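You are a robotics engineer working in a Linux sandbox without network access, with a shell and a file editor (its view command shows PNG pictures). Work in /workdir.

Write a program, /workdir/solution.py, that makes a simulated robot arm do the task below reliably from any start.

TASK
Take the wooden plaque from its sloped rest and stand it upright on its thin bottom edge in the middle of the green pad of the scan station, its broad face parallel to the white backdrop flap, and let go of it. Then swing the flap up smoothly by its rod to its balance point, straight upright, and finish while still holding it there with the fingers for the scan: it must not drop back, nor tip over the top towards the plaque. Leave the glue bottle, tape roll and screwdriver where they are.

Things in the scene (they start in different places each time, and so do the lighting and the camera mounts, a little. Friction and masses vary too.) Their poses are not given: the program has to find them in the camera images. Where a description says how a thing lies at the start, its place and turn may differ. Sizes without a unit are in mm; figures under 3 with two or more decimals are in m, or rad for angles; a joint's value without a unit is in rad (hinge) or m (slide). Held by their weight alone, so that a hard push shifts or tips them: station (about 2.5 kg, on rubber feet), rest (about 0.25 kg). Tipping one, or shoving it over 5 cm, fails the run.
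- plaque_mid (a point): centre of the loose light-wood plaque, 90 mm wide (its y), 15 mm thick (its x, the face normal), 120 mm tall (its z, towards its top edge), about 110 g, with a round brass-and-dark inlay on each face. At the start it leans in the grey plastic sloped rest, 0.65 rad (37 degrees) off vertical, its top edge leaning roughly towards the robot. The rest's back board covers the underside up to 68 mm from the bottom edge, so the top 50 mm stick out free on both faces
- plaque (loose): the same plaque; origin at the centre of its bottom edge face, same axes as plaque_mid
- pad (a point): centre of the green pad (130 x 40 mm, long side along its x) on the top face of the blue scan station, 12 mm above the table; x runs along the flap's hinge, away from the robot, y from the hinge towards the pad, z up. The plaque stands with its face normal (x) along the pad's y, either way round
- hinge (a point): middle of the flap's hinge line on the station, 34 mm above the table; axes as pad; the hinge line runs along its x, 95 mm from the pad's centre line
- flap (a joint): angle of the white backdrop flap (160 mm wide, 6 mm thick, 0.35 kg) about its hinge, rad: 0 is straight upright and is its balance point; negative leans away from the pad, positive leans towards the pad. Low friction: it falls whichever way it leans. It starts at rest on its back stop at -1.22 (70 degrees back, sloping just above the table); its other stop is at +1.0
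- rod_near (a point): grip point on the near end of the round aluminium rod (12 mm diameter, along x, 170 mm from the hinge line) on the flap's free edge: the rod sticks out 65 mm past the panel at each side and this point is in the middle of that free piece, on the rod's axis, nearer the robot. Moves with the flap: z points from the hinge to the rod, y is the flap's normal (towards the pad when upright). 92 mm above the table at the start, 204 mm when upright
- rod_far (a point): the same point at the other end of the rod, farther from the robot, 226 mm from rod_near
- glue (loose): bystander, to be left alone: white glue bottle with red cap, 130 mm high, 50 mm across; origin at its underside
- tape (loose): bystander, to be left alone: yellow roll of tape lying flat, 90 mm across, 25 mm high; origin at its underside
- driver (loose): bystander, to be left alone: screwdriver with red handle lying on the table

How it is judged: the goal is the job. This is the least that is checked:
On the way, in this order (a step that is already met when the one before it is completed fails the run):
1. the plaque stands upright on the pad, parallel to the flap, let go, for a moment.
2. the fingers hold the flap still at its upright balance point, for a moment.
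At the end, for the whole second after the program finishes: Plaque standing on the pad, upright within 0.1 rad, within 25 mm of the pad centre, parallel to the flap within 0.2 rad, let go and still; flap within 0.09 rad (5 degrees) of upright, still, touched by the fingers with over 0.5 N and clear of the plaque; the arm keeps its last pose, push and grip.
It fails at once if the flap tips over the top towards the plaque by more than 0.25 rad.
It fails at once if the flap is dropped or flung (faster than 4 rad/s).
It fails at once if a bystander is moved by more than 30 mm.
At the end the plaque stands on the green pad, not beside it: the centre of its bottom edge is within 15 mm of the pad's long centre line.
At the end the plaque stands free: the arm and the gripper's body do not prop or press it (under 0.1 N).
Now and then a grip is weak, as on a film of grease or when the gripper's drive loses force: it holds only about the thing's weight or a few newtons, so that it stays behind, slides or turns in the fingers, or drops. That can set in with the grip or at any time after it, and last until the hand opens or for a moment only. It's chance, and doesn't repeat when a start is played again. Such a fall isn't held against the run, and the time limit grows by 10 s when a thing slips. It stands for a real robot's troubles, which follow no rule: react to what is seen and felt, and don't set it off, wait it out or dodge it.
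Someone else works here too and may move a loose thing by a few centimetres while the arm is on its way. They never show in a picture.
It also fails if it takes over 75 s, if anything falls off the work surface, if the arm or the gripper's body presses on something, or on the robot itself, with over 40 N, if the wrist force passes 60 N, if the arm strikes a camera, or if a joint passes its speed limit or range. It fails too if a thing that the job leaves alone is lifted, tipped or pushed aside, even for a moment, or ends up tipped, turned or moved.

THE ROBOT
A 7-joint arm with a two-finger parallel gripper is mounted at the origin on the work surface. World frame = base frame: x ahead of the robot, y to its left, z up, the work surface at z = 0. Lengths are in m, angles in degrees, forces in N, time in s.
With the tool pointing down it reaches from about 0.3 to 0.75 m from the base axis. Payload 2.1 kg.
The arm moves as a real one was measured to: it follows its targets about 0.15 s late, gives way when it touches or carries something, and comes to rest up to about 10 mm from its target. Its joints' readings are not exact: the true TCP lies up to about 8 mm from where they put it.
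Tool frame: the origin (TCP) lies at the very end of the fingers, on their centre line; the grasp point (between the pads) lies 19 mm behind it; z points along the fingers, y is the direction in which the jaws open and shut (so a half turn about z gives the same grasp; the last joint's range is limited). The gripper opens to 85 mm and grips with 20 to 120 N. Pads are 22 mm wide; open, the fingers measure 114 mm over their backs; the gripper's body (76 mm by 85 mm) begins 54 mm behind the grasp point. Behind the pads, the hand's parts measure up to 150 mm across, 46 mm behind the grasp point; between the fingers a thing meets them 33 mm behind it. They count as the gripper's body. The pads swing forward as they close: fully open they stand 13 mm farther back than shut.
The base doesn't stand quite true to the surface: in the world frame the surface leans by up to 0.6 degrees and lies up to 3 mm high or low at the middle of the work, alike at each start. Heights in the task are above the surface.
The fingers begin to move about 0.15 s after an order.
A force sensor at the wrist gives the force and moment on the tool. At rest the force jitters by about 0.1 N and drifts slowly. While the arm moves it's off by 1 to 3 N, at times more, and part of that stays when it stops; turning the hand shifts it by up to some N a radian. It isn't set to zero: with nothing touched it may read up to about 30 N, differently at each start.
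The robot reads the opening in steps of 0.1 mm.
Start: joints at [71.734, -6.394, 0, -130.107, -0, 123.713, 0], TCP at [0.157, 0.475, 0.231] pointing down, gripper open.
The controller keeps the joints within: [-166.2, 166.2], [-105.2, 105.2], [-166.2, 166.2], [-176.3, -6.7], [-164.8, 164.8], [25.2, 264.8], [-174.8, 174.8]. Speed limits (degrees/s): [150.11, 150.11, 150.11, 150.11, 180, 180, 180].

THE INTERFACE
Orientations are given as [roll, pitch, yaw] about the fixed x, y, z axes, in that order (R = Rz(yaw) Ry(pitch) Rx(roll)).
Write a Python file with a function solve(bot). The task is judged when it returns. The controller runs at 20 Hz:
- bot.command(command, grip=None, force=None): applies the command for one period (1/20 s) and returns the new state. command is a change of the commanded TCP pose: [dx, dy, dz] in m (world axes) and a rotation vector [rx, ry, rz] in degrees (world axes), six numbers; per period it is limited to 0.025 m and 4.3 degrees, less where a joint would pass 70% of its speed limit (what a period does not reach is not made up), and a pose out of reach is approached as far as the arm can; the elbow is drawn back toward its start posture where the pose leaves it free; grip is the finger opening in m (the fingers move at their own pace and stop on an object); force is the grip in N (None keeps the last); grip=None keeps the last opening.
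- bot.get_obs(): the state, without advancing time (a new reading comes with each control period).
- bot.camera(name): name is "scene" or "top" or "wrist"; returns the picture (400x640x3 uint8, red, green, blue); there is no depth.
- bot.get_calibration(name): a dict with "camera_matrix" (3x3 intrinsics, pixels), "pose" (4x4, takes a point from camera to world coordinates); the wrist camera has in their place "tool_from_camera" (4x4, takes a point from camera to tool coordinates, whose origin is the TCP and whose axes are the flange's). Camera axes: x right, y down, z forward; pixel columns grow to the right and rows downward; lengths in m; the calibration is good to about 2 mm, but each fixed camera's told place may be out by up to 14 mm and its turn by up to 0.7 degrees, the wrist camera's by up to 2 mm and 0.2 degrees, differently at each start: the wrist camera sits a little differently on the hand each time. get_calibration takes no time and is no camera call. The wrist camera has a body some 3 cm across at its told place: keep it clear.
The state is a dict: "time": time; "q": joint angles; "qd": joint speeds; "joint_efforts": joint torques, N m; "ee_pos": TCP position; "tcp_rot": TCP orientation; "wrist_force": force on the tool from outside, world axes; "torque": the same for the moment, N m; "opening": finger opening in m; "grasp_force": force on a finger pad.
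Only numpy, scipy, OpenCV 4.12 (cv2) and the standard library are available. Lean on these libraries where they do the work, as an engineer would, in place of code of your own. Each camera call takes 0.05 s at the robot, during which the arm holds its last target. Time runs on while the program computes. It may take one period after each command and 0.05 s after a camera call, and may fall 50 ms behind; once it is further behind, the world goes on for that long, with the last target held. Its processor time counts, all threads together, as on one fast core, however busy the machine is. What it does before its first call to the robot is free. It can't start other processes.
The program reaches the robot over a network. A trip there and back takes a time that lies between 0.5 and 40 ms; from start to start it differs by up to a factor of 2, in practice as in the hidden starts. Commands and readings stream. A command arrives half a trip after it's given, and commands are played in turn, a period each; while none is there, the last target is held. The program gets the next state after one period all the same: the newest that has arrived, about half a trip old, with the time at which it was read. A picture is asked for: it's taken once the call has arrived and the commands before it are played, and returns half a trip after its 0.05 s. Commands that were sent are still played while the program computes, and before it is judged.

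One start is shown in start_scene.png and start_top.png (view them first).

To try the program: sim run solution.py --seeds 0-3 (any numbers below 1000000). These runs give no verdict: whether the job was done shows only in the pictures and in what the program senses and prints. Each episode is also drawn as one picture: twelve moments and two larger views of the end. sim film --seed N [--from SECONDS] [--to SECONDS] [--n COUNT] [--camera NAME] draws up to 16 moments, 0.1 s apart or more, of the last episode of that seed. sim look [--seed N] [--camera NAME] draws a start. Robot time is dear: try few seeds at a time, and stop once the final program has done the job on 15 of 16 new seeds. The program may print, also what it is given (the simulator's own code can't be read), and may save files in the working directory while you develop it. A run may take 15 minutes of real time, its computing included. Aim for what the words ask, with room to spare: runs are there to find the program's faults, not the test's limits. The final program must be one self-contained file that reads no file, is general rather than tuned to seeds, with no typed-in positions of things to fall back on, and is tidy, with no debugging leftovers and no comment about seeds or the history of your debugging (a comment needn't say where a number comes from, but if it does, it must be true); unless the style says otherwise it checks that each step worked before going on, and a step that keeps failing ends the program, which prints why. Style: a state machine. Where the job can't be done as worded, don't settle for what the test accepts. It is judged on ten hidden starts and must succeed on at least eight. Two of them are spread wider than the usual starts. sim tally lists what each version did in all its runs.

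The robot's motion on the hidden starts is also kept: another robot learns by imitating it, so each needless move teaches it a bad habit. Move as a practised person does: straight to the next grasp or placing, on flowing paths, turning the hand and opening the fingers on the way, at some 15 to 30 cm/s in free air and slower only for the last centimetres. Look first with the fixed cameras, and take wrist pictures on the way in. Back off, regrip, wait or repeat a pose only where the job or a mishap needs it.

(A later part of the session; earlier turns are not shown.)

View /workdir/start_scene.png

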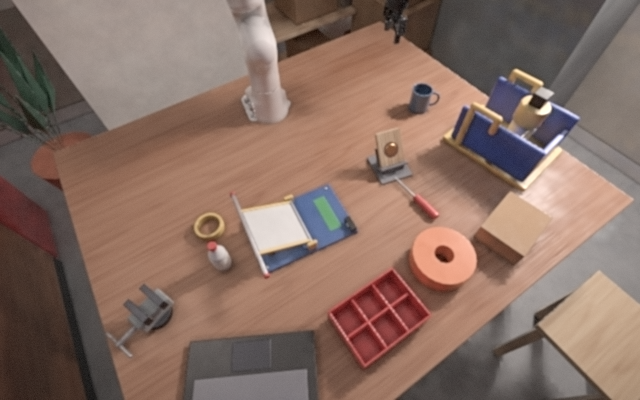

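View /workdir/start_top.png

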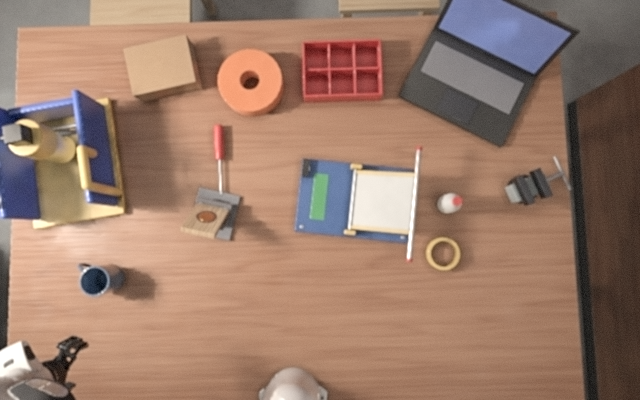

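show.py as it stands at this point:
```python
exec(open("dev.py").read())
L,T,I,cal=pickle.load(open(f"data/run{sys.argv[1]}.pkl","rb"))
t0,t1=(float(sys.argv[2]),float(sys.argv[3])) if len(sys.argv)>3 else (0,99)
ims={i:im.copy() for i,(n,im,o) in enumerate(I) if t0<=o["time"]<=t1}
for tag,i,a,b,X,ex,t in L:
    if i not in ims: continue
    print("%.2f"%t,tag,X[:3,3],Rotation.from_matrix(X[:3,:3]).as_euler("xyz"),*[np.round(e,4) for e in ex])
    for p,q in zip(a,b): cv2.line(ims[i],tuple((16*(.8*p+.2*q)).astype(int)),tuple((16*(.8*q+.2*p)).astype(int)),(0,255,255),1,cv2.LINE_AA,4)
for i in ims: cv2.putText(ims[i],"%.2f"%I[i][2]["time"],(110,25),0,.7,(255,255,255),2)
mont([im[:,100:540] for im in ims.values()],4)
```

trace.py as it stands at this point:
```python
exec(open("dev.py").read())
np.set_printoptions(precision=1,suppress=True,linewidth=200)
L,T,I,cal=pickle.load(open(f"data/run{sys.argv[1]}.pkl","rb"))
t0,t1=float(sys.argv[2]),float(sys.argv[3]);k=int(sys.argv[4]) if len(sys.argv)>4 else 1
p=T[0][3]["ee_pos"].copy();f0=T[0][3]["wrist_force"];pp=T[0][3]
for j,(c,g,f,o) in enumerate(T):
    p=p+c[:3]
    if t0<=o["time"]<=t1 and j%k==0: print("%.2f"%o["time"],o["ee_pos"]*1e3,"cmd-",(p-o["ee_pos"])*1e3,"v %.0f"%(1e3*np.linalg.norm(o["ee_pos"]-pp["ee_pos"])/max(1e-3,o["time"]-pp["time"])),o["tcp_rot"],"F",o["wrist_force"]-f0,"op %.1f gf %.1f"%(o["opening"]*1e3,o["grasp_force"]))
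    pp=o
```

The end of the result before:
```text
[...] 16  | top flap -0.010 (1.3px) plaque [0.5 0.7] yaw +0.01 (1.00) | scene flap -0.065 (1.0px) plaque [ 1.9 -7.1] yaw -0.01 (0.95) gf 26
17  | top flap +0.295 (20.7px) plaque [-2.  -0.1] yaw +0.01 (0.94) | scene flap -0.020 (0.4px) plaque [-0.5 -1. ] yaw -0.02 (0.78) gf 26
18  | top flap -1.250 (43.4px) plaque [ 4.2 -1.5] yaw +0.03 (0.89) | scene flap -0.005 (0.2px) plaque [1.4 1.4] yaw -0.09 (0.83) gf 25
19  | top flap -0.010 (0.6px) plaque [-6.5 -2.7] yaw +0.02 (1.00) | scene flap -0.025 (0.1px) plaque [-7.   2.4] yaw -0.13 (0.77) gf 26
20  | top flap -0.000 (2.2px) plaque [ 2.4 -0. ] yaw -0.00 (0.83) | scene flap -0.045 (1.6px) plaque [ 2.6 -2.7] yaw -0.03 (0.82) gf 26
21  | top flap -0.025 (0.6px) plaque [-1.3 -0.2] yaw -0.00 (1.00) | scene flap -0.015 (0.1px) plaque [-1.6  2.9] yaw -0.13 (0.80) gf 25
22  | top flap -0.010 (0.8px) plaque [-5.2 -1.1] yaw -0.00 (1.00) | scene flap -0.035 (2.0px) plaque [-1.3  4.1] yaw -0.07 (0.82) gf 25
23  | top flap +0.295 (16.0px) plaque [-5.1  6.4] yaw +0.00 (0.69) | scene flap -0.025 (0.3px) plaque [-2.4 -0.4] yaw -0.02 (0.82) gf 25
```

```bash
cd /workdir; python3 show.py 15 3 8.7; cp pics/m.png pics/z.png; python3 show.py 14 1 14.9; python3 trace.py 15 5.2 8.6 2;  python3 trace.py 18 6.5 8.2
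```

View /workdir/pics/m.png

View /workdir/pics/z.png

```text
4.41 held [0.5445 0.2603 0.0471] [ 0.0347 -0.6422 -0.0869] 0.9859 0.9859 [0. 0.]
4.88 held [0.5172 0.2552 0.1037] [ 0.0454 -0.6467 -0.1118] 0.9357 0.9357 [0. 0.]
6.49 held [0.5957 0.0358 0.1027] [ 0.0801 -0.08   -1.5503] 0.6456 0.6456 [0. 0.]
6.49 station [ 0.6162 -0.0012  0.0194] [-0.0137 -0.0166 -0.2536] 0.5574
6.86 held [0.5855 0.0143 0.0836] [-0.2052 -0.0135 -1.7504] 0.3838 0.6487 [ 0.0051 -0.225 ]
6.86 station [ 0.6159 -0.0016  0.0177] [-0.0161 -0.0038 -0.2459] 0.5893
7.43 held [ 0.6108 -0.0053  0.0223] [-0.0646 -0.0195 -1.8169] 0.8354 0.8354 [0. 0.]
7.43 station [0.6159 0.0022 0.0165] [-0.0147 -0.0089 -0.2402] 0.6275
8.60 station [0.6156 0.0027 0.0216] [-0.0122 -0.0226 -0.2428] 0.7778
8.60 plaque [ 0.6257 -0.0027  0.0174] [-0.0052 -0.0156 -1.725 ] 0.8075 0 0.0165 0.6734 0.9714
1.65 plaque [0.4867 0.2214 0.0386] [ 0.0011 -0.6535  0.1473] 0.4439 0.6471 0.0392 0.6508 1.0
2.22 plaque [0.4863 0.2207 0.0391] [-0.0154 -0.6636  0.155 ] 0.5024 0.6875 0.0447 0.5841 1.0
2.53 plaque [0.4879 0.1992 0.0424] [-0.0217 -0.6701  0.1971] 0.4792 0.6774 0.0456 0.4897 0.5556
2.65 plaque [0.484  0.2321 0.0411] [-0.0105 -0.6754  0.1609] 0.4921 0.7333 0.0434 0.4712 0.675
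3.07 plaque [0.4795 0.232  0.0422] [-0.005  -0.66    0.1669] 0.4988 0.6452 0.0445 0.4712 0.625
3.38 plaque [0.4866 0.2219 0.0371] [-0.0037 -0.6612  0.1578] 0.472 0.75 0.0377 0.612 0.9444
5.72 held [0.475  0.2309 0.051 ] [ 0.021  -0.6492  0.1561] 0.9827 0.9827 [0. 0.]
6.17 held [0.446  0.2245 0.1057] [ 0.0447 -0.6495  0.1274] 0.9731 0.9731 [0. 0.]
7.54 held [ 0.4975 -0.0369  0.1097] [ 0.0954 -0.1164 -1.0884] 0.8389 0.8389 [0. 0.]
7.54 station [ 0.5197 -0.1011  0.0211] [-0.0113 -0.0103  0.1671] 0.6885
7.96 held [ 0.5112 -0.0865  0.094 ] [ 0.0294 -0.015  -1.3347] 0.8712 0.8712 [0. 0.]
7.96 station [ 0.5197 -0.1026  0.0189] [-0.0179  0.0016  0.1659] 0.5862
8.57 held [ 0.5167 -0.0996  0.0295] [-0.0014  0.005  -1.3937] 0.9474 0.9474 [0. 0.]
8.57 station [ 0.5198 -0.1017  0.0183] [-0.0026  0.0017  0.1653] 0.7
9.99 station [ 0.5199 -0.1015  0.0205] [-0.016  -0.0106  0.1674] 0.8269
9.99 plaque [ 0.5439 -0.1019  0.0166] [-0.0017 -0.0355 -1.3963] 0.5768 0 0.0183 0.4142 0.6774
10.11 plaque [ 0.5341 -0.0966  0.0154] [ 0.0329 -0.0179 -1.3983] 0.6109 0 0.0166 0.4209 0.8
10.47 plaque [ 0.5227 -0.1039  0.0146] [ 0.0337 -0.0184 -1.4028] 0.8554 0 0.0154 0.7405 1.0
10.78 plaque [ 0.5247 -0.102   0.0157] [ 0.04   -0.0178 -1.4082] 0.8317 0 0.0146 0.7277 1.0
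12.47 held [ 0.528  -0.1028  0.0264] [ 0.0447 -0.0235 -1.4089] 0.9786 0.9786 [0. 0.]
12.58 held [ 0.5293 -0.1025  0.0412] [ 0.0468 -0.0232 -1.4085] 0.9805 0.9805 [0. 0.]
12.58 station [ 0.5199 -0.1017  0.0178] [-0.0061  0.007   0.165 ] 0.7755
12.85 held [ 0.5247 -0.102   0.0655] [ 0.0384 -0.0155 -1.4092] 0.9728 0.9728 [0. 0.]
12.85 station [ 0.5198 -0.1022  0.0181] [-0.0185  0.0099  0.1663] 0.6545
13.42 held [ 0.5181 -0.1026  0.0281] [-0.0063 -0.0025 -1.4053] 0.9344 0.9403 [ 0.001 -0.015]
13.42 station [ 0.5201 -0.1021  0.018 ] [-0.0002 -0.0015  0.164 ] 0.7381
14.78 station [ 0.5203 -0.1019  0.02  ] [-0.0124 -0.014   0.1642] 0.8235
14.78 plaque [ 0.5379 -0.1039  0.0165] [ 0.0081 -0.0465 -1.3934] 0.6335 0 0.018 0.469 0.6364
5.22 [478.2 229.6 169.2] cmd- [ 14.2 -16.9  -0.3] v 109 [146.1  -3.6  75.6] F [-0.2  0.1 -0.9] op 14.4 gf 58.5
5.33 [485.3 219.5 170.8] cmd- [ 15.  -19.2  -0.6] v 130 [147.6  -4.7  71.3] F [-0.3  0.1 -0.1] op 14.4 gf 58.5
5.42 [493.3 207.6 172.2] cmd- [ 15.9 -21.4  -0.6] v 149 [149.4  -5.7  66.3] F [-0.3  0.2 -0.1] op 14.4 gf 58.4
5.53 [502.2 193.9 173.9] cmd- [ 16.6 -23.1  -0.7] v 169 [151.6  -6.7  60.6] F [-0.4  0.5 -1. ] op 14.4 gf 58.4
5.62 [511.7 178.5 175.8] cmd- [ 17.3 -24.   -1.1] v 186 [154.   -7.5  54.3] F [-0.3  0.7 -2.6] op 14.4 gf 58.4
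5.72 [521.7 161.6 177.8] cmd- [ 17.6 -24.3  -1.7] v 200 [156.7  -8.2  47.5] F [ 0.2 -0.1 -1.2] op 14.4 gf 58.4
5.83 [531.9 143.7 179.6] cmd- [ 17.7 -23.8  -2.1] v 208 [159.7  -8.5  40.5] F [-0.2 -0.8 -0.6] op 14.4 gf 58.4
5.92 [542.2 125.4 181. ] cmd- [ 17.4 -22.7  -2.4] v 211 [162.6  -8.5  33.4] F [ 0.4 -0.7 -1.7] op 14.4 gf 58.4
6.03 [552.2 107.1 182. ] cmd- [ 16.7 -20.9  -2.5] v 209 [165.6  -8.1  26.3] F [ 0.2  0.9 -0.8] op 14.4 gf 58.4
6.12 [561.8  89.3 182.6] cmd- [ 15.7 -18.6  -2.3] v 200 [168.3  -7.4  19.7] F [-0.2  0.2 -0.4] op 14.4 gf 58.4
6.22 [570.8  72.6 182.8] cmd- [ 14.3 -16.1  -1.9] v 186 [171.   -6.5  13.5] F [ 1.  -0.7  0.3] op 14.4 gf 58.4
6.33 [578.9  57.2 182.6] cmd- [ 12.7 -13.   -1.4] v 168 [173.2  -5.5   7.5] F [ 0.3 -0.1  0.2] op 14.4 gf 58.4
6.42 [585.9  43.9 182.4] cmd- [ 12.3 -12.7  -3.5] v 144 [175.1  -4.3   2.3] F [ 1.  -2.   0.3] op 14.4 gf 58.4
6.59 [595.4  26.1 180.3] cmd- [ 8.2 -5.4 -7.6] v 111 [177.5  -2.4  -4.6] F [ 0.7 -1.8 -0. ] op 14.4 gf 58.4
6.69 [598.9  20.  176.5] cmd- [ 13.5  -7.5 -11. ] v 78 [178.4  -1.4  -7.5] F [ 0.3 -0.9 -0.1] op 14.4 gf 58.4
6.79 [603.1  13.5 170.6] cmd- [ 16.1  -9.7 -16.3] v 107 [179.1  -0.7 -10. ] F [-0.2 -0.5 -1. ] op 14.4 gf 58.4
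6.96 [608.7   0.  156.4] cmd- [  5.6  -3.3 -14.6] v 122 [179.8   0.2 -12.7] F [-0.4 -0.7 -0.7] op 13.7 gf 116.7
7.06 [610.6  -4.3 146.5] cmd- [  3.3   0.4 -13.7] v 111 [179.8   0.2 -13.5] F [ 0.1 -2.  -0.2] op 13.7 gf 116.7
7.16 [612.4  -4.9 135.5] cmd- [  2.2   0.6 -10.3] v 113 [179.6  -1.4 -14. ] F [ 0.3 -1.4 -0.7] op 13.7 gf 116.7
7.26 [615.9  -5.4 123. ] cmd- [-0.8  1.1 -3.2] v 134 [179.2  -4.5 -14.1] F [ 1.  -1.1 -0.7] op 13.7 gf 116.7
7.36 [617.5  -5.5 111.6] cmd- [ 2.1  3.8 -0.5] v 106 [178.9  -8.1 -14. ] F [ 0.9 -1.1 -1.4] op 13.7 gf 116.7
7.53 [616.5  -2.6 102. ] cmd- [4.1 2.1 7. ] v 31 [179.3 -11.3 -13.7] F [-0.4 -0.5 -1.1] op 13.7 gf 116.7
7.63 [618.5  -2.  102.5] cmd- [2.  1.7 4.5] v 28 [179.5 -11.9 -13.7] F [ 0.1 -1.1 -0.5] op 13.7 gf 116.8
7.73 [619.9  -1.9 102.9] cmd- [0.  1.6 2.1] v 8 [179.7 -12.2 -13.7] F [ 0.3 -0.9 -0.5] op 13.7 gf 116.8
7.83 [619.8  -1.9 102. ] cmd- [-0.7  1.6  1. ] v 8 [179.9 -12.4 -13.8] F [-0.8 -1.1  4.1] op 13.7 gf 117.3
7.93 [619.7  -2.1 102. ] cmd- [-5.9  1.1 -0. ] v 3 [-180.   -12.6  -13.8] F [-0.4 -1.3  4.8] op 13.7 gf 117.3
8.03 [618.7  -2.2 101.7] cmd- [-4.9  1.2  0.3] v 16 [-179.9  -12.5  -13.9] F [ 0.7 -0.8  1.5] op 17.3 gf 0.0
8.13 [615.4  -1.7  98.8] cmd- [-1.6  0.7  3.2] v 45 [-180.   -12.1  -13.8] F [-0.2 -0.4  0.6] op 31.9 gf 0.0
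8.23 [613.9  -1.2  97.4] cmd- [-4.8 -0.7  9. ] v 12 [-180.   -11.9  -13.8] F [ 0.2 -0.8  0.2] op 43.8 gf 0.0
8.33 [614.1  -1.1  98. ] cmd- [-3.7 -1.8 17.5] v 12 [-179.9  -12.   -13.8] F [-0.1 -0.9 -0.4] op 44.0 gf 0.0
8.43 [615.8  -1.1 102.4] cmd- [-4.6 -2.  28.6] v 61 [-179.9  -12.4  -13.9] F [-0.1 -1.1 -0.7] op 44.0 gf 0.0
8.53 [618.   -1.1 112.8] cmd- [-6.7 -2.1 41.2] v 123 [-179.9  -13.   -14. ] F [-0.2 -1.1 -1.1] op 44.0 gf 0.0
6.54 [460.6   3.4 187.4] cmd- [  7.8 -17.7  -0.8] v 161 [173.3  -6.3   9.7] F [ 0.8 -0.2 -1.2] op 14.4 gf 60.3
6.59 [462.9  -4.  187.4] cmd- [  7.3 -16.1  -0.8] v 155 [174.3  -5.7   7.1] F [ 1.6 -0.5 -1.8] op 14.4 gf 60.3
6.64 [465.  -10.9 187.3] cmd- [  6.7 -14.5  -1. ] v 145 [175.1  -5.1   4.6] F [ 1.4 -0.5 -1.2] op 14.4 gf 60.3
6.69 [467.1 -17.4 187.2] cmd- [  6.9 -15.5  -2.8] v 135 [175.9  -4.5   2.2] F [0.8 0.5 0.1] op 14.4 gf 60.3
6.81 [471.  -30.6 186.1] cmd- [ 4.9 -8.4 -5. ] v 119 [177.5  -3.2  -2.6] F [ 1.4  0.7 -1.2] op 14.4 gf 60.3
6.86 [472.5 -35.2 185. ] cmd- [ 9.7 -7.3 -7.4] v 98 [177.9  -2.7  -4. ] F [ 1.6 -0.7 -1.6] op 14.4 gf 60.3
6.91 [473.7 -38.4 183.5] cmd- [11.2 -8.2 -9. ] v 74 [178.3  -2.3  -5.4] F [ 0.8  0.3 -2. ] op 14.4 gf 60.3
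6.96 [475.2 -41.  181.4] cmd- [ 10.7  -9.6 -10.1] v 74 [178.8  -2.   -6.7] F [ 0.7  0.1 -1.2] op 14.4 gf 60.3
7.01 [476.2 -43.7 178.6] cmd- [ 10.6 -10.6 -10.9] v 80 [179.2  -1.7  -7.9] F [ 0.5  0.4 -1.2] op 14.4 gf 60.3
7.06 [476.9 -46.9 175.5] cmd- [ 10.3 -10.4 -12.1] v 90 [179.5  -1.3  -9. ] F [ 0.9  0.5 -1.7] op 14.4 gf 60.3
7.11 [477.3 -50.6 172.1] cmd- [  8.7  -9.2 -17.3] v 100 [179.8  -0.9 -10. ] F [ 1.   0.4 -1.8] op 14.4 gf 60.3
7.22 [477.9 -58.3 162. ] cmd- [  9.   -0.5 -17.8] v 109 [-179.9   -0.3  -11.8] F [ 0.3  0.2 -1.2] op 14.4 gf 60.3
7.28 [477.9 -60.6 157.1] cmd- [ 11.3   4.  -19.5] v 108 [-179.8   -0.1  -12.3] F [ 0.3 -0.5 -1.2] op 14.4 gf 60.3
7.33 [478.4 -61.6 152.4] cmd- [ 15.9   6.1 -20.4] v 97 [-179.7    0.   -12.6] F [ 0.7 -1.6 -1.5] op 14.4 gf 60.3
7.38 [479.4 -61.  147.1] cmd- [ 18.9   7.8 -21.3] v 108 [-179.7    0.1  -12.8] F [ 1.2 -0.5 -2.1] op 14.4 gf 60.3
7.42 [481.1 -59.1 141.4] cmd- [ 22.1   8.3 -21.1] v 125 [-179.6    0.1  -12.8] F [ 0.6 -0.1 -0.9] op 14.4 gf 60.3
7.47 [483.4 -56.3 135.3] cmd- [ 24.7   8.  -19.9] v 142 [-179.6    0.   -12.8] F [ 0.8  0.5 -1.4] op 14.4 gf 60.3
7.53 [486.6 -53.  129.2] cmd- [ 26.    7.1 -18. ] v 152 [-179.6   -0.   -12.8] F [ 0.2 -0.  -0.8] op 14.4 gf 60.3
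7.58 [490.6 -49.7 123.5] cmd- [ 25.7   5.6 -15.5] v 156 [-179.6   -0.1  -12.7] F [ 0.5 -0.1 -1.6] op 14.4 gf 60.3
7.62 [495.3 -46.6 118.2] cmd- [ 23.5   3.6 -12.6] v 154 [-179.7   -0.2  -12.7] F [ 1.5  1.3 -1.4] op 14.4 gf 60.3
7.67 [500.2 -44.1 113.5] cmd- [19.7  1.2 -9.6] v 145 [-179.8   -0.2  -12.6] F [ 1.1  0.7 -1.4] op 14.4 gf 60.3
7.72 [504.7 -42.3 109.3] cmd- [14.6 -1.2 -6.7] v 128 [-179.9   -0.2  -12.6] F [ 1.8  1.6 -2.3] op 14.4 gf 60.3
7.78 [508.4 -41.3 105.8] cmd- [ 9.6 -2.5 -4.9] v 105 [-179.9   -0.2  -12.6] F [ 1.8  1.1 -1.9] op 14.4 gf 60.3
7.88 [512.1 -42.5 100. ] cmd- [ 6.  -1.5 -0.7] v 64 [179.8  -0.1 -12.7] F [2.  1.  2.9] op 14.4 gf 61.3
7.93 [513.1 -43.3 100. ] cmd- [ 0.2 -2.1  0.1] v 26 [179.9  -0.1 -12.8] F [0.5 0.6 3.2] op 14.4 gf 61.0
7.98 [513.4 -44.1 100.2] cmd- [-0.1 -1.2 -0.1] v 18 [179.9  -0.2 -12.9] F [ 0.8  0.7 -0.4] op 14.4 gf 60.6
8.03 [513.3 -44.9 100.1] cmd- [ 0.  -0.5 -0.1] v 15 [179.9  -0.2 -13. ] F [1.1 0.6 0.7] op 14.4 gf 60.6
8.08 [513.2 -45.4 100.1] cmd- [ 0.1 -0.   0. ] v 10 [180.   -0.2 -13.1] F [1.  0.3 0. ] op 19.0 gf 0.0
8.13 [513.1 -45.5 100. ] cmd- [0.2 0.2 0.1] v 4 [180.   -0.1 -13.1] F [0.7 0.3 0.1] op 26.3 gf 0.0
8.18 [513.1 -45.5  99.9] cmd- [-2.2  0.1  2. ] v 2 [-180.    -0.1  -13.1] F [1.1 0.6 0.4] op 33.8 gf 0.0
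```

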